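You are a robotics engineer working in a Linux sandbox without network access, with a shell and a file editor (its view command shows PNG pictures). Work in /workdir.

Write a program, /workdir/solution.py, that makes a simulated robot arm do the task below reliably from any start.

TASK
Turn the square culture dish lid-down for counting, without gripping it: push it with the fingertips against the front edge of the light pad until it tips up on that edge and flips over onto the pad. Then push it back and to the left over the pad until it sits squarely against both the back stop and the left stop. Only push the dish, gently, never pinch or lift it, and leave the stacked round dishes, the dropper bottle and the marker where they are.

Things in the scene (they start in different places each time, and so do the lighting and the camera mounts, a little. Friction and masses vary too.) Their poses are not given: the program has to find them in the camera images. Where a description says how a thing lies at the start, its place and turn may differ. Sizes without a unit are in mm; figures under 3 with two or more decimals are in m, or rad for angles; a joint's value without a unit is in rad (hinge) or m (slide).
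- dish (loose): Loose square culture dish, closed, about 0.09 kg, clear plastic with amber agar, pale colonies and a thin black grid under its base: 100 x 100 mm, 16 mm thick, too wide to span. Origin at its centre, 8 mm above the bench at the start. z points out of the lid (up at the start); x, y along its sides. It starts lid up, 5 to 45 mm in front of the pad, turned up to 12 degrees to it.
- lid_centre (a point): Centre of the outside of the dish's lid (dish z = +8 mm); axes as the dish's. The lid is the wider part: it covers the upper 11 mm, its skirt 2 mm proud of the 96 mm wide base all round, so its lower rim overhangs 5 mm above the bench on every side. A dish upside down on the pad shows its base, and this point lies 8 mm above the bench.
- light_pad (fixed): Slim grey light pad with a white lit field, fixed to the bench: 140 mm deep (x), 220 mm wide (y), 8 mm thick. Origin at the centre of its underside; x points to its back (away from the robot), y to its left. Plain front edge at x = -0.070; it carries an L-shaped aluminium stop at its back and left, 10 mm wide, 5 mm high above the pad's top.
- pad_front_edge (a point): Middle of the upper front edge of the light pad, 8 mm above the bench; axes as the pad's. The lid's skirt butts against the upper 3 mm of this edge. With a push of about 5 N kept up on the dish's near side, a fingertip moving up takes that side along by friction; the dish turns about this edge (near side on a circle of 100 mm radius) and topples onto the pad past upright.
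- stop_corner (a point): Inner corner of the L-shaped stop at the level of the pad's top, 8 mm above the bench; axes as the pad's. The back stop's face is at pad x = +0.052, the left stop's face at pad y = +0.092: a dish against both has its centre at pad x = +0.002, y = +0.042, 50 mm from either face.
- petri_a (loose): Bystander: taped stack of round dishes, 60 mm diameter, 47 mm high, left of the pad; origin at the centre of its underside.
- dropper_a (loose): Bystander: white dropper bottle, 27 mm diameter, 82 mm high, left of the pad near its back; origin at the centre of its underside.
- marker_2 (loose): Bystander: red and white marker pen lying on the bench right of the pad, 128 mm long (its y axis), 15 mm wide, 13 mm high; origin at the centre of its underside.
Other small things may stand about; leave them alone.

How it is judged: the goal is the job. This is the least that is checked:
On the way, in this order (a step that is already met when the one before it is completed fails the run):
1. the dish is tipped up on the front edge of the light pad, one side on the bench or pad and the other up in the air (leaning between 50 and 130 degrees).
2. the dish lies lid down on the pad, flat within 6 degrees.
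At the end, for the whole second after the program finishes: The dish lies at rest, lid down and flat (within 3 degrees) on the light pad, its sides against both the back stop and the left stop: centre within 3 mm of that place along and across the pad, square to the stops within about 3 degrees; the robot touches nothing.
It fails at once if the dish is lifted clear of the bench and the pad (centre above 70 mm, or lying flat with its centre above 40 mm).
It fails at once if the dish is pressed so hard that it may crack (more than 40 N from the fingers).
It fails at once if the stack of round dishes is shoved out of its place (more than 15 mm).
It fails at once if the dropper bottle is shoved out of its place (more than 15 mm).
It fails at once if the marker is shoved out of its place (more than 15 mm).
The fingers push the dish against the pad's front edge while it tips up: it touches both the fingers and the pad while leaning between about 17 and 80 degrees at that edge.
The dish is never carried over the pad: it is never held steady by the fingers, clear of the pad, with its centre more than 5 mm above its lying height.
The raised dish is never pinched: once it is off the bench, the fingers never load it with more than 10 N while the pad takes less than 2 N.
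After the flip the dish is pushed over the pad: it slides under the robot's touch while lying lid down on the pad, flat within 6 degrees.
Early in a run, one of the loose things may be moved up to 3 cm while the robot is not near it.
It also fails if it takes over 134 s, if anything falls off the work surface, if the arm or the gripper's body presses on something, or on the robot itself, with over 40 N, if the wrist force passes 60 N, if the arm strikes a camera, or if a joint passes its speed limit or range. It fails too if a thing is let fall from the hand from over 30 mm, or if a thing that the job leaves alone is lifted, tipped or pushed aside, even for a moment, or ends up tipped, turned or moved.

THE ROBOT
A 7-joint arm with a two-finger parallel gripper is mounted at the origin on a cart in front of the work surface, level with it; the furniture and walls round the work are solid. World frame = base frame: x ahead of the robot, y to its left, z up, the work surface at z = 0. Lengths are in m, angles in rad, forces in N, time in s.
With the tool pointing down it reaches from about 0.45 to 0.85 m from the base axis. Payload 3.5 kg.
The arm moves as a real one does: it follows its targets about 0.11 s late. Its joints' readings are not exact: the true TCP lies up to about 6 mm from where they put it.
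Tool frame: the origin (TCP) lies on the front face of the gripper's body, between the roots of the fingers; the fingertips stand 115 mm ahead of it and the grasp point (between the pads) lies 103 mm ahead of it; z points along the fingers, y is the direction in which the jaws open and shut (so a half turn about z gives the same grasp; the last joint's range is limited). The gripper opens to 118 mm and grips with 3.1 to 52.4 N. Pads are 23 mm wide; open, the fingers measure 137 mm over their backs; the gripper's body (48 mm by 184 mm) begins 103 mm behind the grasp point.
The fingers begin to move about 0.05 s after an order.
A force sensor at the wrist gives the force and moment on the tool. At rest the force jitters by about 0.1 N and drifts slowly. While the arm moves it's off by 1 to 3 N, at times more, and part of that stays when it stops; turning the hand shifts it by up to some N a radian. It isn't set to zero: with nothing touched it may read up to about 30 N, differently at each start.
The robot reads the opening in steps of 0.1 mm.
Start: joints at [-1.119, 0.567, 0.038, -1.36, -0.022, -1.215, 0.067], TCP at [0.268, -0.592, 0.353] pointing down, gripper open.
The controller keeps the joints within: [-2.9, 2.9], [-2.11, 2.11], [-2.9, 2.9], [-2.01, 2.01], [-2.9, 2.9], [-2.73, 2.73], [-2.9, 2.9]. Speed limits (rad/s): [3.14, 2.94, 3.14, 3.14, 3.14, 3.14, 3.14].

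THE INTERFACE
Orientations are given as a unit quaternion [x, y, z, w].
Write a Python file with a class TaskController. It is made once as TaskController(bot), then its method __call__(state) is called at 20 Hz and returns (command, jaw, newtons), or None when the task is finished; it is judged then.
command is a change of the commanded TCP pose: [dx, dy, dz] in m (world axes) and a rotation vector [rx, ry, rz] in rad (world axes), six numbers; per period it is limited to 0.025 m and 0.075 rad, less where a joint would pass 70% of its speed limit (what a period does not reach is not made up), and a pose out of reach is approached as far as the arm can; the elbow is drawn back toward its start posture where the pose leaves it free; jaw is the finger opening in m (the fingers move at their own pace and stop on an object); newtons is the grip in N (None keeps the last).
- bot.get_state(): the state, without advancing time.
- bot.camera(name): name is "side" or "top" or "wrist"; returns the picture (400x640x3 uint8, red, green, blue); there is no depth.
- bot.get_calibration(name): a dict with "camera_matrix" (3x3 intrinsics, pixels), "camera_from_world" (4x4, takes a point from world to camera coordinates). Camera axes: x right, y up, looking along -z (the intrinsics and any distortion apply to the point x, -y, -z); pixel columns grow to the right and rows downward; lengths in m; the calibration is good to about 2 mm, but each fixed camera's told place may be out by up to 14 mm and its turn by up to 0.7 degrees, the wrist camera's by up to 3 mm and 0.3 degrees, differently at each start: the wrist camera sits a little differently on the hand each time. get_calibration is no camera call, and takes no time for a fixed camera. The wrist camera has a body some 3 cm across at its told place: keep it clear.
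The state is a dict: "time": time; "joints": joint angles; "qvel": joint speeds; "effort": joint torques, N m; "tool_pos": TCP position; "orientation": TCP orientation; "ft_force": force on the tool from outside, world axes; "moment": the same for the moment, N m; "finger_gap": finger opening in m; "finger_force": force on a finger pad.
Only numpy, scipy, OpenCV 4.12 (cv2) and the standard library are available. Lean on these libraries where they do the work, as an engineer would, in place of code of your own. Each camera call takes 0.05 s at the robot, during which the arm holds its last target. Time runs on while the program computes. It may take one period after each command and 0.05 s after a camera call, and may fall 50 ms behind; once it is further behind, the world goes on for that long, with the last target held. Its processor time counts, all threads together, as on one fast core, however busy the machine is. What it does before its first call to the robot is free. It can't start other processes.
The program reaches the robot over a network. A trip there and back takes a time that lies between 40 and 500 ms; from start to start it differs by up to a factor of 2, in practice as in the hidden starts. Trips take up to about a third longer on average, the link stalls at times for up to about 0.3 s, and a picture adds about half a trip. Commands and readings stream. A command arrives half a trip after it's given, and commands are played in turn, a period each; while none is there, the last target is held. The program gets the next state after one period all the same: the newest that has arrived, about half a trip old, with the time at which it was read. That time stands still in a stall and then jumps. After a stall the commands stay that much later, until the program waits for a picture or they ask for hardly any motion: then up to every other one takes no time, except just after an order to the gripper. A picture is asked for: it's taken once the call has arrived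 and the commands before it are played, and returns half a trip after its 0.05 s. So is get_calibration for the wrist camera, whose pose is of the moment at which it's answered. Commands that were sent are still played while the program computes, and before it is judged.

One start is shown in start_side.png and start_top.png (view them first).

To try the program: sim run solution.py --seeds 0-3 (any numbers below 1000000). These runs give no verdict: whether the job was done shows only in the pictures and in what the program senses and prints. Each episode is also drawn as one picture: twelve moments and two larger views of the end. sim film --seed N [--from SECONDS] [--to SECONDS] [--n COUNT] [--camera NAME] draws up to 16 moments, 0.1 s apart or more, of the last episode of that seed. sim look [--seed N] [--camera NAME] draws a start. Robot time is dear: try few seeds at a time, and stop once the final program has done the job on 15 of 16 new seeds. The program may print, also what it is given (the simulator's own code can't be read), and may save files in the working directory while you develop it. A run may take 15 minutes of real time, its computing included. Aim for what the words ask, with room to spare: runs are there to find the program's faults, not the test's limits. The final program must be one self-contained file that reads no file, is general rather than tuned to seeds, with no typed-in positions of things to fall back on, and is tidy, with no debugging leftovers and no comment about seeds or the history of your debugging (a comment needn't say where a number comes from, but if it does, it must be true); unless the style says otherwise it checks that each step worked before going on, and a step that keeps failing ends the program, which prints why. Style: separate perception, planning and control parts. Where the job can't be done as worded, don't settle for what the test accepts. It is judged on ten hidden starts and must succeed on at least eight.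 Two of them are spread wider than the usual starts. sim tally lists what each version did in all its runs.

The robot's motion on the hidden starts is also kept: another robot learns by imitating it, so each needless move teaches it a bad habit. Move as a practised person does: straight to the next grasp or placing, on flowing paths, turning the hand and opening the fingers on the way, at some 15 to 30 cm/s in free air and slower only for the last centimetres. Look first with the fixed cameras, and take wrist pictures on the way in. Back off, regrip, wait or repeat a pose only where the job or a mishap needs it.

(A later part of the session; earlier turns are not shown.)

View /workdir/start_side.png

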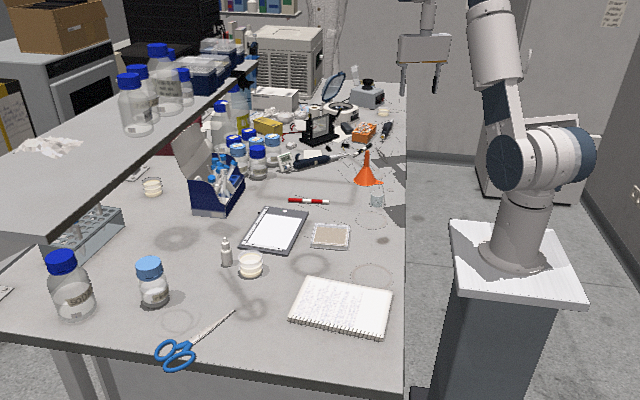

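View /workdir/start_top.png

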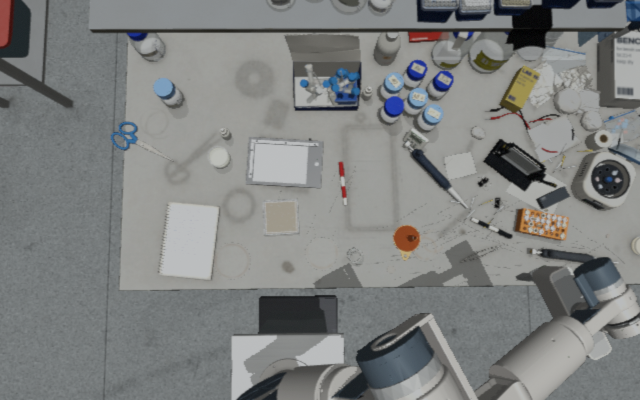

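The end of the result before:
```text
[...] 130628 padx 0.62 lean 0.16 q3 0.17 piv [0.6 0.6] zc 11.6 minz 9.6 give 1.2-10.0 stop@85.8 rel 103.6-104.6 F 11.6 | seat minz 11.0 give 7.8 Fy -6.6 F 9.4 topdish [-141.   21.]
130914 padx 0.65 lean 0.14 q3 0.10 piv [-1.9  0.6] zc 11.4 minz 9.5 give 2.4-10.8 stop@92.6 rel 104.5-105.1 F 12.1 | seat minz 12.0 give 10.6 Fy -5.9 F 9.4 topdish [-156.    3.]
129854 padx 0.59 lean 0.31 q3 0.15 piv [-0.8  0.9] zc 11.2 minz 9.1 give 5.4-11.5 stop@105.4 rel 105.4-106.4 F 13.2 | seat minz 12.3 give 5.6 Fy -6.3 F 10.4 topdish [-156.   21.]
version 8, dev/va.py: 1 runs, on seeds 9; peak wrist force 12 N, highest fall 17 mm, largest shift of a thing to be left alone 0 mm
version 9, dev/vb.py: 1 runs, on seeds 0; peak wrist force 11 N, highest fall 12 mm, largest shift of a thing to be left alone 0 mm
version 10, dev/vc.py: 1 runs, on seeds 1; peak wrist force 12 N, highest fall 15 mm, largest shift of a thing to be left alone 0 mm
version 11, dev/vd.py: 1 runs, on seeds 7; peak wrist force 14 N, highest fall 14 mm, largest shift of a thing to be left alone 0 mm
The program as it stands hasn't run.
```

```bash
cd /workdir; cat solution.py; awk 'length>112' solution.py | wc -l
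```

View /workdir/pics/film_36_0.png

```text
"""Flip a square culture dish over the light pad's edge and push it into the corner stop.

All pushing is done with the back of one fingertip, the jaws' axis along the push and the grip
at its weakest. The finger then gives way at about 6 N, like a constant-force spring, so the
push stays gentle whatever the network's delay, and the opening tells where the dish is.

Parts: perception (pictures -> poses), planning (poses -> timed paths), control (paths ->
commands, with a check after every step). Units are m, rad, N and s.
"""
from collections import namedtuple

import cv2
import numpy as np
from scipy import fft
from scipy.ndimage import map_coordinates, median_filter, uniform_filter1d
from scipy.optimize import least_squares
from scipy.spatial.transform import Rotation

cv2.setNumThreads(1)

# ---------------------------------------------------------------------------- geometry

PERIOD = 0.05

# The pad and its stops, in the pad's frame.
PAD_TOP, PAD_FRONT = 0.008, -0.070
STOP_TOP, BACK_STOP, LEFT_STOP = 0.013, 0.052, 0.092

DISH_SIDE, DISH_THICKNESS = 0.100, 0.016
HALF = DISH_SIDE / 2
SEAT = np.array([BACK_STOP - HALF, LEFT_STOP - HALF])

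# The hand and the arm.
OPEN_GAP, PUSH_GAP, WEAKEST_GRIP = 0.118, 0.036, 3.1
FINGER_LENGTH, FINGER_THICKNESS = 0.115, 0.0095
WRIST_TO_TIP = 0.34
WRIST_NEAREST = 0.495       # nearer to the base axis than this, the elbow has to swing out
HAND_DOWN = Rotation.from_matrix([[0, -1, 0], [-1, 0, 0], [0, 0, -1]])    # jaws' axis along x


class StepFailed(Exception):
    """A step did not have the effect it should have had."""


class Frame(namedtuple("Frame", "x y z yaw")):
    """A level frame in the world."""

    @property
    def rotation(self):
        return Rotation.from_euler("z", self.yaw)

    def to_world(self, points):
        return self.rotation.apply(points) + self[:3]

    def to_local(self, points):
        return self.rotation.inv().apply(np.asarray(points) - self[:3])

    def shifted(self, offset, turn=0.0):
        return Frame(*self.to_world(offset), self.yaw + turn)


Dish = namedtuple("Dish", "x y yaw lid_down")       # in the pad's frame


# ---------------------------------------------------------------------------- perception

Outline = namedtuple("Outline", "points normals")   # the picture falls along each normal


def make_outline(*edges, spacing=0.003):
    """Sample edges given as (outward normal, distance along it, from, to, height)."""
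    points, normals = [], []
    for (nx, ny), distance, start, end, height in edges:
        for along in np.arange(start + spacing, end - spacing / 2, spacing):
            points.append([nx * distance, along, height] if nx else [along, ny * distance, height])
            normals.append([nx, ny, 0.0])
    return Outline(np.array(points), np.array(normals))


def square_outline(side, height):
    sides = (1, 0), (-1, 0), (0, 1), (0, -1)
    return make_outline(*[(n, side / 2, -side / 2, side / 2, height) for n in sides])


# The four sides of the lit field and the outer sides of the stop, all light inside.
PAD_OUTLINE = make_outline(
    ((-1, 0), 0.0620, -0.067, 0.091, PAD_TOP),
    ((0, -1), 0.0670, -0.062, 0.051, PAD_TOP),
    ((1, 0), 0.0510, -0.067, 0.091, PAD_TOP),
    ((0, 1), 0.0910, -0.062, 0.051, PAD_TOP),
    ((1, 0), 0.0620, -0.098, 0.102, STOP_TOP),
    ((0, 1), 0.1020, -0.052, 0.062, STOP_TOP))

# The agar as it shows inside the white ring on the lid, and through the base of the flipped dish.
AGAR_LID_UP = square_outline(0.0855, 0.016)
AGAR_LID_DOWN = square_outline(0.092, 0.023)


class View:
    """A picture and the projection that made it."""

    def __init__(self, image, camera_matrix, camera_from_world):
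        self.projection = camera_matrix @ np.diag([1.0, -1, -1]) @ camera_from_world[:3]
        image = image.astype(np.float32)
        self.brightness = image.mean(axis=2)
        red, _, blue = cv2.split(cv2.GaussianBlur(image, (0, 0), 0.7))
        self.amber = (red - blue) / (red + blue + 30)

    def project(self, points):
        pixels = points @ self.projection[:, :3].T + self.projection[:, 3]
        return pixels[..., :2] / pixels[..., 2:]

    def plan(self, channel, frame, half_size, cell):
        """The channel redrawn on a frame's plane, and the homography from there to the picture."""
        corner = frame.to_world([-half_size[0], -half_size[1], 0])
        grid = np.vstack([np.c_[frame.rotation.as_matrix()[:, :2] * cell, corner], [0, 0, 1]])
        homography = self.projection @ grid
        size = tuple(int(round(2 * half / cell)) + 1 for half in half_size)
        plan = cv2.warpPerspective(channel, homography, size, borderMode=cv2.BORDER_REPLICATE,
                                   flags=cv2.INTER_LINEAR | cv2.WARP_INVERSE_MAP)
        return plan, homography


def search_outline(view, channel, outline, around, shift, turn, faint, cell=0.003):
    """Best match of an outline within a shift (x, y) and a turn of a frame, and its score (0-1).

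    Slopes well over `faint` per cell all count the same, so light and shadow hardly matter.
    Directions are complex numbers, which makes the match at each turn one correlation.
    """
    radius = np.linalg.norm(outline.points[:, :2], axis=1).max() + 0.01
    margin, steps = int(radius / cell), np.round(np.array(shift) / cell).astype(int)
    level = around.shifted([0, 0, outline.points[:, 2].min()])
    plan, homography = view.plan(cv2.GaussianBlur(channel, (0, 0), 1), level, (steps + margin) * cell, cell)
    slope_y, slope_x = np.gradient(cv2.GaussianBlur(plan, (0, 0), 0.6))
    fall = -(slope_x + 1j * slope_y) / np.sqrt(slope_x ** 2 + slope_y ** 2 + faint ** 2)
    shape = [fft.next_fast_len(n) for n in plan.shape]
    spectrum = fft.fft2(fall.astype(np.complex64), shape)
    normals = outline.normals @ [1, 1j, 0]

    best_score, best = -np.inf, None
    for yaw in np.linspace(-turn, turn, 2 * int(np.ceil(turn * radius / (1.5 * cell))) + 1):
        pixels = view.project(around.shifted([0, 0, 0], yaw).to_world(outline.points))
        cells = cv2.perspectiveTransform(pixels[None], np.linalg.inv(homography))[0] - steps
        column, row = np.clip(np.round(cells).astype(int), 0, 2 * margin).T
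        template = np.zeros(shape, np.complex64)
        np.add.at(template, (row, column), normals * np.exp(1j * yaw))
        scores = fft.ifft2(spectrum * fft.fft2(template).conj()).real[:2 * steps[1] + 1, :2 * steps[0] + 1]
        if scores.max() > best_score:
            at = np.unravel_index(scores.argmax(), scores.shape)[::-1]
            best_score, best = scores.max(), around.shifted([*(at - steps) * cell, 0], yaw)
    return best, best_score / len(outline.points)


def find_edges(view, channel, points, normals, reach):
    """Offset along each normal at which the channel falls fastest; NaN where there is no edge."""
    offsets = np.arange(-reach, reach + 1e-6, 0.00025)
    pixels = view.project(points[:, None] + offsets[:, None] * normals[:, None])
    profiles = map_coordinates(channel, [pixels[..., 1], pixels[..., 0]], order=1, cval=np.nan)
    fall = np.nan_to_num(-np.gradient(cv2.GaussianBlur(profiles, (13, 1), 2), axis=1))
    peak, at = fall.max(axis=1), offsets[fall.argmax(axis=1)]
    weight = np.clip(fall - peak[:, None] / 2, 0, None) * (np.abs(offsets - at[:, None]) < 0.002)
    clear = (peak > 0.2 * np.percentile(peak, 75)) & (np.abs(at) < reach - 0.0005)
    return np.where(clear, weight @ offsets / (weight.sum(axis=1) + 1e-12), np.nan)


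def fit_outline(view, channel, outline, frame, reaches=(0.005, 0.003), fit_height=False):
    """Refine a frame until the outline lies on the picture's edges; also the share that does."""
    free = [0, 1, 2, 3] if fit_height else [0, 1, 3]
    for reach in reaches:
        points, normals = frame.to_world(outline.points), frame.rotation.apply(outline.normals)
        offsets = find_edges(view, channel, points, normals, reach)
        found = np.isfinite(offsets)
        if found.sum() < 20:
            return frame, 0.0
        edge = (points + offsets[:, None] * normals)[found]
        seen = view.project(edge)
        along = view.project(edge + 0.001 * np.cross([0, 0, 1], normals[found])) - seen
        across = along[:, ::-1] * [1, -1] / np.linalg.norm(along, axis=1, keepdims=True)

        def moved(step, start=frame):
            values = np.array(start)
            values[free] += step
            return Frame(*values)

        def pixel_errors(step):
            return ((view.project(moved(step).to_world(outline.points[found])) - seen) * across).sum(axis=1)

        fit = least_squares(pixel_errors, np.zeros(len(free)), loss="cauchy", f_scale=0.5, x_scale=0.01)
        frame = moved(fit.x)
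    return frame, np.sum(np.abs(fit.fun) < 1.5) / len(outline.points)


def find_pad_roughly(view):
    """The pad's frame from the top camera, searched for over the bench within the arm's reach."""
    reach = Frame(0.65, 0.0, 0.0, 0.0)
    pad, score = search_outline(view, view.brightness, PAD_OUTLINE, reach, (0.16, 0.33), 0.45, 1.5, 0.004)
    if score < 0.5:
        raise StepFailed("the top camera does not show the light pad")
    return pad


def find_pad(view, guess, known):
    """The pad's frame from a wrist picture; its height follows from its size in the picture.

    A pad that is known already is only refined, lest the rim of a dish on it pass for the stop.
    """
    if not known:
        guess, _ = search_outline(view, view.brightness, PAD_OUTLINE, guess, (0.045, 0.045), 0.06, 3.0)
        guess, _ = fit_outline(view, view.brightness, PAD_OUTLINE, guess, fit_height=True)
    pad, share = fit_outline(view, view.brightness, PAD_OUTLINE, guess, (0.004, 0.0025), fit_height=True)
    if share < 0.4 or abs(pad.z) > 0.015:
        raise StepFailed("the wrist camera does not show the light pad")
    return pad


def shows_grid(view, dish):
    """Whether the dark grid under the base faces the camera."""
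    plan, _ = view.plan(view.brightness, dish, (0.036, 0.036), 0.0005)
    for axis in 0, 1:
        profile = np.median(plan, axis=axis)
        dark = profile < 0.95 * median_filter(profile, 21)
        if np.count_nonzero(np.diff(dark.astype(int)) == 1) < 3:
            return False
    return True


def find_dish(view, pad):
    """The dish, on the pad or in front of it, from a wrist picture."""
    around = pad.shifted([-0.09, 0, 0])
    for outline, lid_down in (AGAR_LID_DOWN, True), (AGAR_LID_UP, False):
        dish, score = search_outline(view, view.amber, outline, around, (0.13, 0.10), np.pi / 4, 0.004)
        if score < 0.55 or shows_grid(view, dish.shifted([0, 0, outline.points[0, 2]])) != lid_down:
            continue
        dish, share = fit_outline(view, view.amber, outline, dish)
        if share > 0.4:
            return Dish(*pad.to_local(dish[:3])[:2], dish.yaw - pad.yaw, lid_down)
    raise StepFailed("the wrist camera does not show the dish lying flat")


# ---------------------------------------------------------------------------- planning
# A hand pose is (x, y, z, yaw, lean) in the pad's frame. The point is the pushing edge: the tip
# of the far finger's back with the jaws at PUSH_GAP. Lean tilts the wrist ahead along the push.

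TRAVEL_SPEED, NEAR_SPEED = 0.28, 0.20
PUSH_SPEED, SLIDE_SPEED, SEAT_SPEED = 0.05, 0.04, 0.03
ACCELERATION = 0.6
POSE_METRIC = np.array([1, 1, 1, 0.2, 0.3])

GIVE = 0.008                # how far the finger is made to give way in a push
RUN_UP = 0.012              # room left between the finger and the dish on the way down
OVERTRAVEL = 0.008          # how far the finger may slip on once the dish meets the left stop
FLIP_HEIGHT = 0.011         # middle of the lid's skirt
SLIDE_HEIGHT = 0.0135       # middle of the skirt once the dish lies on the pad
FLIP_LANE = -0.040, 0.030   # pad y from which the dish lands on the pad, clear of the left stop
TOP_LEAN = 0.62             # keeps the jaws' axis near enough to the upright dish to give way
RELEASE = np.radians(106)   # the dish balances on its lid's edge at about 99 degrees
LIFT_OFF = 0.08             # give taken back per radian of tilt as the finger leaves the dish


def pushing_edge(gap):
    """The pushing edge in the tool's frame."""
    return np.array([0, -gap / 2 - FINGER_THICKNESS, FINGER_LENGTH])


def tool_pose(pad, pose):
    """TCP position and rotation in the world for a hand pose."""
    rotation = Rotation.from_euler("ZY", [pad.yaw + pose[3], pose[4]]) * HAND_DOWN
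    return pad.to_world(pose[:3]) - rotation.apply(pushing_edge(PUSH_GAP)), rotation


def hand_pose(pad, position, rotation):
    """The inverse of tool_pose."""
    yaw, lean, _ = (rotation * HAND_DOWN.inv()).as_euler("ZYX")
    return np.r_[pad.to_local(position + rotation.apply(pushing_edge(PUSH_GAP))), yaw - pad.yaw, lean]


def advanced(pose, distance):
    """A hand pose moved along the jaws' axis, the way in which the finger gives."""
    return pose + np.r_[Rotation.from_euler("ZY", pose[3:]).apply([distance, 0, 0]), 0, 0]


def pushing_pose(pad, x, y, z, yaw=0.0, most_lean=0.36):
    """A hand pose that leans just enough to keep the wrist within the arm's easy reach."""
    for lean in np.arange(0.1, most_lean, 0.005):
        position, rotation = tool_pose(pad, [x, y, z, yaw, lean])
        wrist = position + rotation.apply([0, 0, FINGER_LENGTH - WRIST_TO_TIP])
        if np.hypot(*wrist[:2]) >= WRIST_NEAREST:
            break
    return np.array([x, y, z, yaw, lean])


def timed(poses, speeds):
    """One pose a period along densely spaced poses, from rest to rest, within the speeds given."""
    moves = np.diff(poses * POSE_METRIC, axis=0)
    lengths = np.linalg.norm(moves, axis=1) + 1e-9
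    bend = np.linalg.norm(np.diff(moves / lengths[:, None], axis=0), axis=1) / lengths[1:]
    limit = np.r_[0, np.minimum(speeds[1:-1] ** 2, ACCELERATION / (bend + 1e-9)), 0]    # speed squared
    gain = 2 * ACCELERATION * np.r_[0, np.cumsum(lengths)]
    speeding_up = np.minimum.accumulate(limit - gain) + gain
    slowing_down = np.minimum.accumulate((limit + gain)[::-1])[::-1] - gain
    speed = np.sqrt(np.maximum(0, np.minimum(speeding_up, slowing_down)))
    times = np.r_[0, np.cumsum(2 * lengths / (speed[1:] + speed[:-1] + 1e-9))]
    ticks = np.arange(0, times[-1] + 2 * PERIOD, PERIOD)
    samples = np.column_stack([np.interp(ticks, times, values) for values in poses.T])
    return uniform_filter1d(samples, 3, axis=0, mode="nearest")


def rounded(start, *legs):
    """Dense poses and speeds along legs of (end pose, speed, rounding of the corner there)."""
    corners = [start] + [end for end, _, _ in legs]
    poses, speeds = [start], [legs[0][1]]

    def toward(corner, other, distance):
        length = np.linalg.norm((other - corner) * POSE_METRIC) + 1e-9
        return corner + (other - corner) * min(distance / length, 0.45)

    share = np.linspace(0, 1, 41)[1:, None]
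    for i, (corner, speed, rounding) in enumerate(legs):
        last = i == len(legs) - 1
        entry = corner if last else toward(corner, corners[i], rounding)
        poses += list(poses[-1] + share * (entry - poses[-1]))
        speeds += [speed] * len(share)
        if not last:
            leave = toward(corner, corners[i + 2], rounding)
            poses += list((1 - share) ** 2 * entry + 2 * share * (1 - share) * corner + share ** 2 * leave)
            speeds += list(speed + share[:, 0] * (legs[i + 1][1] - speed))
    return np.array(poses), np.array(speeds)


def path(start, *legs):
    return timed(*rounded(start, *legs))


def overview_pose(retry=0):
    """Above the dish's starting place, with the pad in the picture too; a retry sees it from elsewhere."""
    return np.array([-0.13, 0.01 + 0.03 * retry, 0.13 + 0.025 * retry, 0.0, 0.12])


def pad_view_pose(y):
    """Above the pad's front, higher than an upright dish."""
    return np.array([-0.075, y, 0.125, 0.0, 0.12])


def approach_legs(pad, dish, height, offset=0.0):
    """Down in front of the dish's near side, then on until the finger touches that side."""
    turn = Rotation.from_euler("z", dish.yaw)

    def facing(clearance, z):
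        x, y, _ = turn.apply([-HALF - clearance, offset, 0]) + [dish.x, dish.y, 0]
        return pushing_pose(pad, x, y, z, dish.yaw, most_lean=0.5)

    return [(facing(RUN_UP + 0.004, height + 0.035), NEAR_SPEED, 0.04),
            (facing(RUN_UP, height), 0.10, 0.006),
            (facing(0.0, height), PUSH_SPEED, 0.004)]


def plan_press(pad, start, dish):
    """Push the dish square against the pad's front edge, and along it into the flip's lane."""
    y = dish.y + HALF * np.sin(dish.yaw)        # it squares up about its leading corner
    flush = pushing_pose(pad, PAD_FRONT - DISH_SIDE, y, FLIP_HEIGHT)
    pressed = advanced(flush, GIVE)
    legs = approach_legs(pad, dish, FLIP_HEIGHT) + [(flush, PUSH_SPEED, 0.003), (pressed, SEAT_SPEED, 0.002)]
    aside = np.clip(y, *FLIP_LANE) - y
    if abs(aside) > 0.003:
        legs.append((pressed + [0, aside, 0, 0, 0], SEAT_SPEED, 0))
    return path(start, *legs)


def flip_pose(tilt, y, first_lean):
    """The hand pose that holds the dish at a tilt; past RELEASE it leaves the dish."""
    # The dish turns on the pad's edge until it is upright, then on its lid's edge.
    pivot = PAD_TOP if tilt < np.pi / 2 else DISH_THICKNESS
    arm = Rotation.from_euler("y", tilt).apply([-DISH_SIDE, 0, FLIP_HEIGHT - pivot])
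    contact = arm + [PAD_FRONT + pivot - PAD_TOP, y, PAD_TOP]
    share = np.clip((tilt - first_lean) / (RELEASE - first_lean), 0, 1)
    lean = first_lean + (TOP_LEAN - first_lean) * np.sin(share * np.pi / 2) ** 2
    return advanced(np.r_[contact, 0, lean], min(GIVE, LIFT_OFF * (RELEASE - tilt)))


def plan_flip(start):
    """Take the dish's near side round the pad's edge until it topples, then rise for a look."""
    tilts = np.linspace(0, RELEASE + np.radians(6), 113)
    arc = np.array([flip_pose(tilt, start[1], start[4]) for tilt in tilts])
    arc_speeds = np.interp(np.degrees(tilts), [0, 15, 60, 85], [0.04, 0.09, 0.11, 0.05])
    above = arc[-1] + [0.004, 0, 0.010, 0, 0]
    away, away_speeds = rounded(arc[-1], (above, 0.08, 0.01), (pad_view_pose(start[1]), NEAR_SPEED, 0))
    return timed(np.vstack([arc, away[1:]]), np.r_[arc_speeds, away_speeds[1:]])


def plan_seat(pad, start, dish):
    """Push the dish to the back stop, then take it along that stop by friction to the left one."""
    offset = -0.005             # behind the middle as it slides left, which keeps it flush
    height = SLIDE_HEIGHT if dish.x > PAD_FRONT else FLIP_HEIGHT - 0.002
    flush = pushing_pose(pad, BACK_STOP - DISH_SIDE, dish.y + offset, SLIDE_HEIGHT)
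    pressed = advanced(flush, GIVE)
    legs = approach_legs(pad, dish, height, offset) + [(flush, PUSH_SPEED, 0.003), (pressed, SEAT_SPEED, 0.002)]
    to_seat = SEAT[1] - dish.y
    if to_seat < -0.002:        # it rides on the left stop: take it off first
        legs.append((pressed + [0, to_seat - 1.5 * OVERTRAVEL, 0, 0, 0], SEAT_SPEED, 0.001))
    return path(start, *legs, (pressed + [0, to_seat + OVERTRAVEL, 0, 0, 0], SLIDE_SPEED, 0))


def plan_withdrawal(start, end):
    """Take the finger off the dish along the jaws' axis, then rise to a pose."""
    clear = advanced(start, -GIVE - 0.010)
    above = np.r_[clear[:2], clear[2] + 0.03, clear[3:]]
    return path(start, (clear, PUSH_SPEED, 0.005), (above, NEAR_SPEED, 0.03), (end, NEAR_SPEED, 0))


def is_seated(dish):
    return dish.lid_down and np.all(np.abs(dish[:2] - SEAT) < 0.002) and abs(dish.yaw) < np.radians(1.5)


# ---------------------------------------------------------------------------- control

FORCE_LIMIT = 25.0
ATTEMPTS = 3


class FlipTracker:
    """Follows the finger's contact during the flip.

    The contact moves on a circle about the pad's edge, which tells where that edge really is.
    """

    def __init__(self, first_lean):
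        self.first_tilt = first_lean + 0.1      # before this the finger's back touches, not its tip
        self.directions, self.errors = list(0.05 * np.eye(2)), [0.0, 0.0]   # a weak pull toward none
        self.offset = np.zeros(2)               # x, z of the edge from where it was seen
        self.upright = False
        self.misses = 0

    def update(self, contact, touching):
        """Take in a reading; return the correction to add to the planned hand pose."""
        radial = contact[[0, 2]] - [PAD_FRONT, PAD_TOP]
        tilt = np.arctan2(radial[1], -radial[0])
        self.upright |= tilt > np.radians(85)
        if not self.upright:
            self.misses = 0 if touching else self.misses + 1
            if self.misses > 4:
                raise StepFailed("the dish slipped off the finger")
            if touching and tilt > self.first_tilt:
                self.directions.append(radial / np.linalg.norm(radial))
                self.errors.append(np.linalg.norm(radial) - DISH_SIDE)
        best = np.linalg.lstsq(np.array(self.directions), self.errors, rcond=None)[0]
        self.offset += np.clip(best - self.offset, -0.0003, 0.0003)
        return np.array([self.offset[0], 0, self.offset[1], 0, 0])


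class TaskController:
    """Runs the job as a generator that yields one TCP target a period."""

    def __init__(self, bot):
        self.bot = bot
        self.state = bot.get_state()
        self.position = self.rotation = None        # the TCP pose last commanded
        self.jaw = OPEN_GAP
        self.pad = None
        self.pad_known = False      # whether the wrist camera has seen it
        self.felt_height = None     # of the pad's frame, once the finger has felt it
        self.job = self.run()

    def __call__(self, state):
        self.state = state
        try:
            position, rotation = next(self.job)
        except StopIteration:
            return None
        except StepFailed as failure:
            print(f"Stopped: {failure}.")
            return None
        command = np.r_[position - self.position, (rotation * self.rotation.inv()).as_rotvec()]
        self.position, self.rotation = position, rotation
        return command, self.jaw, WEAKEST_GRIP

    # The job

    def run(self):
        self.look_from_top()
        yield from self.follow(path(self.pose(), (overview_pose(), TRAVEL_SPEED, 0)))
        dish = yield from self.look()
        dish = yield from self.attempt("flip the dish", self.flip, dish, lambda seen: seen.lid_down)
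        dish = yield from self.attempt("seat the dish", self.seat, dish, is_seated)
        print(f"Done: the dish lies lid down at pad x = {dish.x * 1000:.1f} mm, y = {dish.y * 1000:.1f} mm, "
              f"turned {np.degrees(dish.yaw):.1f} degrees.")

    def attempt(self, name, step, dish, worked):
        """Do a step, look at the dish, and do it again from there if it did not work."""
        for _ in range(ATTEMPTS):
            try:
                yield from step(dish)
                reason = "the picture shows that it did not work"
            except StepFailed as failure:
                reason = str(failure)
                yield from self.follow(plan_withdrawal(self.pose(), overview_pose()), guarded=False)
            dish = yield from self.look()
            if worked(dish):
                return dish
            print(f"Tried to {name}: {reason}.")
        raise StepFailed(f"could not {name} in {ATTEMPTS} attempts; {reason}")

    def flip(self, dish):
        yield from self.follow(plan_press(self.pad, self.pose(), dish))
        yield from self.feel_dish(PAD_FRONT - DISH_SIDE, "the pad's edge")
        start = self.pose()
        tracker = FlipTracker(start[4])
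        yield from self.follow(pose + tracker.update(self.contact(), self.pressing()) for pose in plan_flip(start))
        self.felt_height = self.pad.z + tracker.offset[1]

    def seat(self, dish):
        if not dish.lid_down:
            raise StepFailed("the dish no longer lies lid down")
        yield from self.follow(plan_seat(self.pad, self.pose(), dish))
        yield from self.feel_dish(BACK_STOP - DISH_SIDE, "the back stop")
        yield from self.follow(plan_withdrawal(self.pose(), pad_view_pose(self.pose()[1])))

    # Moving and feeling

    def pose(self):
        """The hand pose last commanded."""
        return hand_pose(self.pad, self.position, self.rotation)

    def pressing(self):
        """Whether the finger bears on something that resists more than a sliding dish does."""
        return self.state["finger_force"] > WEAKEST_GRIP / 2

    def contact(self):
        """Where the pushing edge really is, in the pad's frame."""
        edge = Rotation.from_quat(self.state["orientation"]).apply(pushing_edge(self.state["finger_gap"]))
        return self.pad.to_local(self.state["tool_pos"] + edge)

    def follow(self, poses, guarded=True):
        for pose in poses:
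            force = np.linalg.norm(self.state["ft_force"] - self.tare)
            if guarded and force > FORCE_LIMIT:
                raise StepFailed(f"the hand met a force of {force:.0f} N")
            yield tool_pose(self.pad, pose)

    def feel_dish(self, x, against):
        """Wait for the readings to show the finger pressing with the dish's near side at x."""
        for _ in range(int(2.0 / PERIOD)):
            if self.pressing() and abs(self.contact()[0] - x) < 0.008:
                return
            yield self.position, self.rotation
        raise StepFailed(f"the finger did not feel the dish against {against}")

    # Looking

    def read_at_rest(self):
        """Zero the force reading of the resting arm; return its world-from-tool transform."""
        self.state = self.bot.get_state()
        self.tare = np.array(self.state["ft_force"])
        position, rotation = np.array(self.state["tool_pos"]), Rotation.from_quat(self.state["orientation"])
        if self.position is None or np.linalg.norm(position - self.position) > 0.006:
            self.position, self.rotation = position, rotation       # commands not reached are not made up
        return np.vstack([np.c_[rotation.as_matrix(), position], [0, 0, 0, 1]])

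    def look_from_top(self):
        top = self.bot.get_calibration("top")
        self.pad = find_pad_roughly(View(self.bot.camera("top"), top["camera_matrix"], top["camera_from_world"]))
        wrist = self.bot.get_calibration("wrist")
        self.wrist_matrix = wrist["camera_matrix"]
        self.wrist_from_tool = wrist["camera_from_world"] @ self.read_at_rest()

    def look(self):
        """Find the pad and the dish in a wrist picture, once the arm has caught up."""
        for tries in range(ATTEMPTS):
            for _ in range(3):
                yield self.position, self.rotation
            image = self.bot.camera("wrist")
            view = View(image, self.wrist_matrix, self.wrist_from_tool @ np.linalg.inv(self.read_at_rest()))
            try:
                pad = find_pad(view, self.pad, self.pad_known and tries == 0)
                dish = find_dish(view, pad)
            except StepFailed:
                if tries == ATTEMPTS - 1:
                    raise
                self.jaw = OPEN_GAP
                yield from self.follow(path(self.pose(), (overview_pose(tries + 1), NEAR_SPEED, 0)))
            else:
                # The camera and the arm (bench at z = 0) each tell the height to a few mm: take
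                # their mean until the finger has felt it.
                self.pad = pad._replace(z=pad.z / 2 if self.felt_height is None else self.felt_height)
                self.pad_known, self.jaw = True, PUSH_GAP
                return dish
2
```

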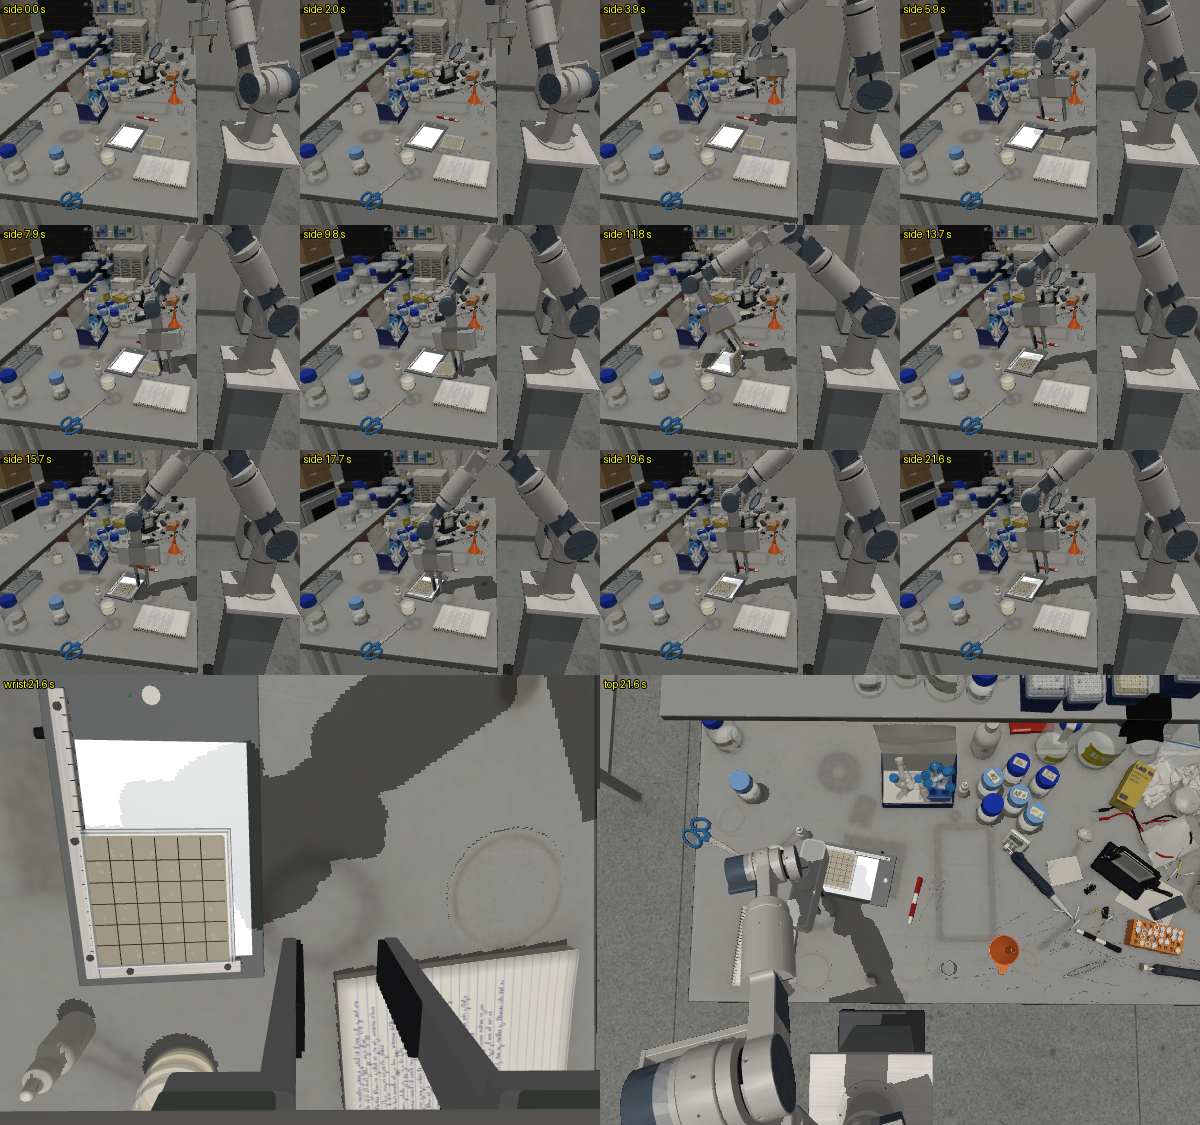

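```bash
cd /workdir; python3 - <<'E'
import pickle,glob,numpy as np
print('joint speed at pictures',np.round(sorted(np.abs(p[2]['qvel']).max() for f in glob.glob('data/r_*') for p in pickle.load(open(f,'rb'))['pics'][1:])[-8:],3))
s=open('solution.py').read()
def rep(a,b):
    global s
    assert s.count(a)==1,a
    s=s.replace(a,b)
rep("if to_seat < -0.002:        #","if to_seat < 0:             #")
rep("""        if not dish.lid_down:
            raise StepFailed("the dish no longer lies lid down")
""","")
rep("""        dish = yield from self.attempt("seat""","""        if dish.x < PAD_FRONT - 0.8 * HALF:
            raise StepFailed("the flipped dish slid off the pad")
        dish = yield from self.attempt("seat""")
rep("""        yield from self.follow(pose + tracker.update(self.contact(), self.pressing()) for pose in plan_flip(start))
""","""        yield from self.follow(pose + tracker.update(self.contact(), self.pressing())
                               for pose in plan_flip(start))
""")
rep("""        self.pad = find_pad_roughly(View(self.bot.camera("top"), top["camera_matrix"], top["camera_from_world"]))
""","""        view = View(self.bot.camera("top"), top["camera_matrix"], top["camera_from_world"])
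        self.pad = find_pad_roughly(view)
""")
rep('''    def look(self):
        """Find the pad and the dish in a wrist picture, once the arm has caught up."""
        for tries in range(ATTEMPTS):
            for _ in range(3):
                yield self.position, self.rotation
            image = self.bot.camera("wrist")
            view = View(image, self.wrist_matrix, self.wrist_from_tool @ np.linalg.inv(self.read_at_rest()))
''','''    def wrist_view(self):
        """A wrist picture taken once the arm has caught up, so that its readings tell the pose."""
        for _ in range(2 * ATTEMPTS):
            for _ in range(3):
                yield self.position, self.rotation
            image = self.bot.camera("wrist")
            if np.abs(self.bot.get_state()["qvel"]).max() < RESTING_SPEED:
                return View(image, self.wrist_matrix, self.wrist_from_tool @ np.linalg.inv(self.read_at_rest()))
        raise StepFailed("the arm does not come to rest")

    def look(self):
        """Find the pad and the dish with the wrist camera."""
        for tries in range(ATTEMPTS):
            view = yield from self.wrist_view()
''')
rep("FORCE_LIMIT = 25.0\n","FORCE_LIMIT = 25.0\nRESTING_SPEED = 0.05        # of the fastest joint\n")
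rep("POSE_METRIC = np.array([1, 1, 1, 0.2, 0.3])","POSE_METRIC = np.array([1, 1, 1, 0.2, 0.3])     # turns count as this much travel per radian")
open('solution.py','w').write(s)
E
time sim run solution.py --seeds 100-107
```

```text
joint speed at pictures [0.01  0.01  0.01  0.011 0.011 0.011 0.012 0.013]
seed 100: ran (19.59 s, 0.41 s of it while the program computed)
  peaks (forces smoothed over 0.04 s; joint_speed as a share of its limit): {'wrist_N': 11.54, 'joint_speed': 0.3}
  printed:
    Done: the dish lies lid down at pad x = 1.7 mm, y = 41.7 mm, turned -0.1 degrees.
seed 101: ran (20.72 s, 0.71 s of it while the program computed)
  peaks (forces smoothed over 0.04 s; joint_speed as a share of its limit): {'wrist_N': 12.28, 'joint_speed': 0.3}
  printed:
    Done: the dish lies lid down at pad x = 1.6 mm, y = 41.6 mm, turned -0.1 degrees.
seed 102: ran (19.88 s, 0.57 s of it while the program computed)
  peaks (forces smoothed over 0.04 s; joint_speed as a share of its limit): {'wrist_N': 12.04, 'joint_speed': 0.31}
  printed:
    Done: the dish lies lid down at pad x = 1.6 mm, y = 41.7 mm, turned -0.1 degrees.
seed 103: ran (20.43 s, 0.73 s of it while the program computed)
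  peaks (forces smoothed over 0.04 s; joint_speed as a share of its limit): {'wrist_N': 11.98, 'joint_speed': 0.28}
  printed:
    Done: the dish lies lid down at pad x = 1.5 mm, y = 41.6 mm, turned -0.1 degrees.
seed 104: ran (19.44 s, 0.78 s of it while the program computed)
  peaks (forces smoothed over 0.04 s; joint_speed as a share of its limit): {'wrist_N': 14.35, 'joint_speed': 0.32}
  printed:
    Done: the dish lies lid down at pad x = 1.6 mm, y = 41.7 mm, turned -0.1 degrees.
seed 105: ran (20.9 s, 0.68 s of it while the program computed)
  peaks (forces smoothed over 0.04 s; joint_speed as a share of its limit): {'wrist_N': 11.67, 'joint_speed': 0.3}
  printed:
    Done: the dish lies lid down at pad x = 1.6 mm, y = 41.7 mm, turned -0.0 degrees.
seed 106: ran (19.51 s, 0.08 s of it while the program computed)
  peaks (forces smoothed over 0.04 s; joint_speed as a share of its limit): {'wrist_N': 13.85, 'joint_speed': 0.29}
  printed:
    Done: the dish lies lid down at pad x = 1.4 mm, y = 41.7 mm, turned -0.1 degrees.
seed 107: ran (19.83 s)
  peaks (forces smoothed over 0.04 s; joint_speed as a share of its limit): {'wrist_N': 12.57, 'joint_speed': 0.31}
  printed:
    Done: the dish lies lid down at pad x = 1.4 mm, y = 41.6 mm, turned 0.0 degrees.
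seed 100 drawn, picture: /workdir/pics/film_46_100.png
seed 101 drawn, picture: /workdir/pics/film_46_101.png
seed 102 drawn, picture: /workdir/pics/film_46_102.png
seed 103 drawn, picture: /workdir/pics/film_46_103.png
seed 104 drawn, picture: /workdir/pics/film_46_104.png
seed 105 drawn, picture: /workdir/pics/film_46_105.png
seed 106 drawn, picture: /workdir/pics/film_46_106.png
seed 107 drawn, picture: /workdir/pics/film_46_107.png
8 run

real	2m41.453s
user	0m0.051s
sys	0m0.008s
```

```bash
cd /workdir; sim run solution.py --seeds 108-115 | grep -v -e printed; sim tally | tail -3; python3 - <<'E'
import cv2,glob,numpy as np
T=[]
for s in range(100,116):
    im=cv2.imread(sorted(glob.glob(f'pics/film_*_{s}.png'))[-1])[675:1050,:400].copy(); cv2.putText(im,str(s),(330,30),0,.8,(0,255,255),2); T.append(im)
cv2.imwrite('a.png',np.vstack([np.hstack(T[i:i+4]) for i in range(0,16,4)]))
E
```

View /workdir/a.png

```text
seed 108: ran (20.74 s, 1.58 s of it while the program computed)
  peaks (forces smoothed over 0.04 s; joint_speed as a share of its limit): {'wrist_N': 11.12, 'joint_speed': 0.3}
    Done: the dish lies lid down at pad x = 1.7 mm, y = 41.7 mm, turned -0.0 degrees.
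seed 109: ran (19.82 s, 0.74 s of it while the program computed)
  peaks (forces smoothed over 0.04 s; joint_speed as a share of its limit): {'wrist_N': 14.77, 'joint_speed': 0.42}
    Done: the dish lies lid down at pad x = 1.6 mm, y = 41.7 mm, turned -0.1 degrees.
seed 110: ran (19.37 s, 0.86 s of it while the program computed)
  peaks (forces smoothed over 0.04 s; joint_speed as a share of its limit): {'wrist_N': 11.99, 'joint_speed': 0.29}
    Done: the dish lies lid down at pad x = 1.6 mm, y = 41.7 mm, turned -0.0 degrees.
seed 111: ran (20.0 s, 0.31 s of it while the program computed)
  peaks (forces smoothed over 0.04 s; joint_speed as a share of its limit): {'wrist_N': 13.27, 'joint_speed': 0.3}
    Done: the dish lies lid down at pad x = 1.3 mm, y = 41.7 mm, turned 0.0 degrees.
seed 112: ran (20.23 s, 0.86 s of it while the program computed)
  peaks (forces smoothed over 0.04 s; joint_speed as a share of its limit): {'wrist_N': 11.81, 'joint_speed': 0.29}
    Done: the dish lies lid down at pad x = 1.5 mm, y = 41.7 mm, turned -0.0 degrees.
seed 113: ran (21.03 s, 0.42 s of it while the program computed)
  peaks (forces smoothed over 0.04 s; joint_speed as a share of its limit): {'wrist_N': 13.63, 'joint_speed': 0.3}
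    Done: the dish lies lid down at pad x = 1.6 mm, y = 41.7 mm, turned -0.1 degrees.
seed 114: ran (19.41 s, 0.07 s of it while the program computed)
  peaks (forces smoothed over 0.04 s; joint_speed as a share of its limit): {'wrist_N': 12.79, 'joint_speed': 0.29}
    Done: the dish lies lid down at pad x = 1.6 mm, y = 41.7 mm, turned -0.0 degrees.
seed 115: ran (19.27 s, 0.23 s of it while the program computed)
  peaks (forces smoothed over 0.04 s; joint_speed as a share of its limit): {'wrist_N': 12.6, 'joint_speed': 0.31}
    Done: the dish lies lid down at pad x = 1.5 mm, y = 41.7 mm, turned -0.0 degrees.
seed 108 drawn, picture: /workdir/pics/film_54_108.png
seed 109 drawn, picture: /workdir/pics/film_54_109.png
seed 110 drawn, picture: /workdir/pics/film_54_110.png
seed 111 drawn, picture: /workdir/pics/film_54_111.png
seed 112 drawn, picture: /workdir/pics/film_54_112.png
seed 113 drawn, picture: /workdir/pics/film_54_113.png
seed 114 drawn, picture: /workdir/pics/film_54_114.png
seed 115 drawn, picture: /workdir/pics/film_54_115.png
8 run
version 10, dev/vc.py: 1 runs, on seeds 1; peak wrist force 12 N, highest fall 15 mm, largest shift of a thing to be left alone 0 mm
version 11, dev/vd.py: 1 runs, on seeds 7; peak wrist force 14 N, highest fall 14 mm, largest shift of a thing to be left alone 0 mm
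version 12, solution.py as it stands: 16 runs, on seeds 100-115; peak wrist force 15 N, highest fall 20 mm, largest shift of a thing to be left alone 0 mm
```

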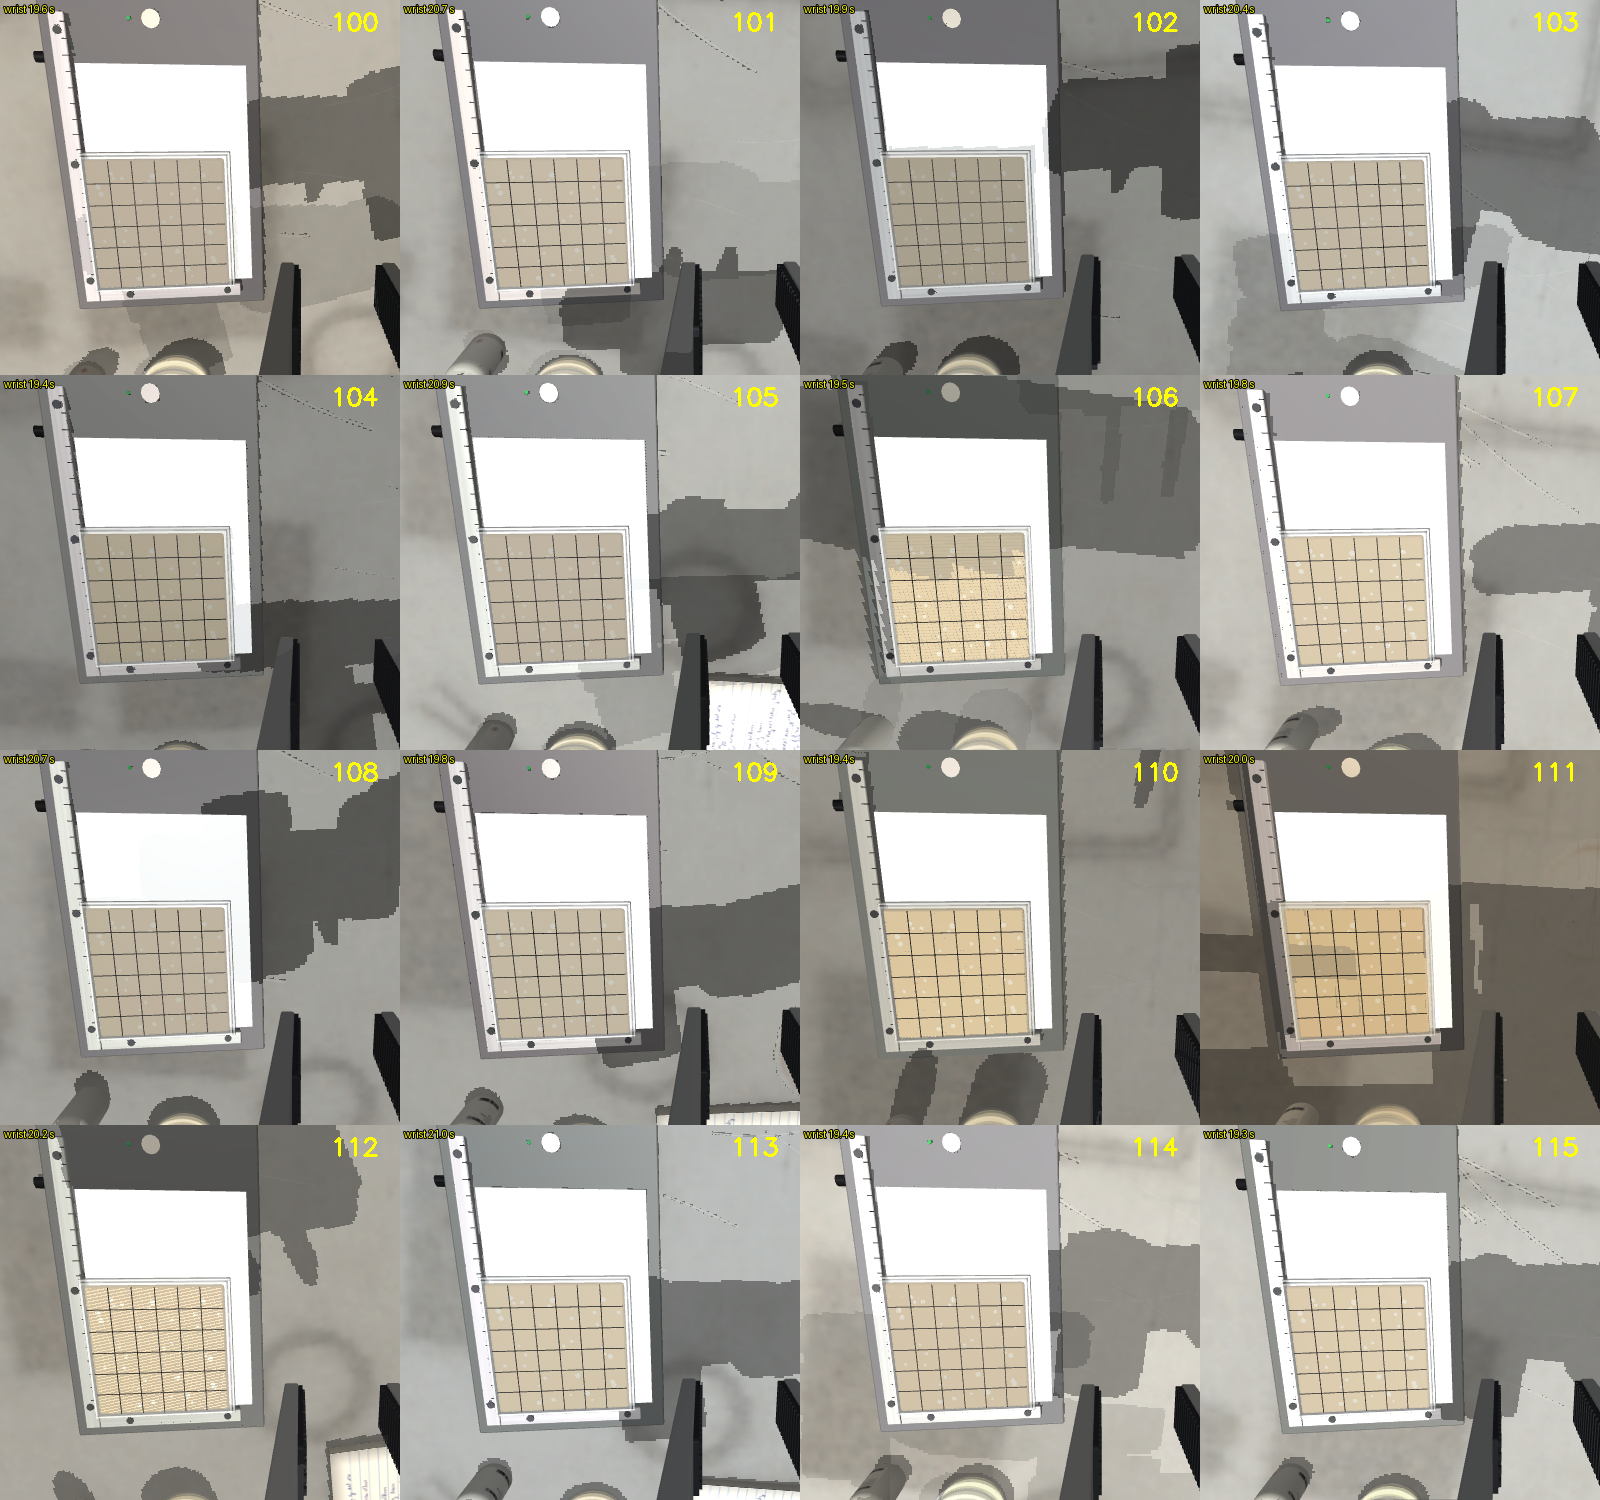

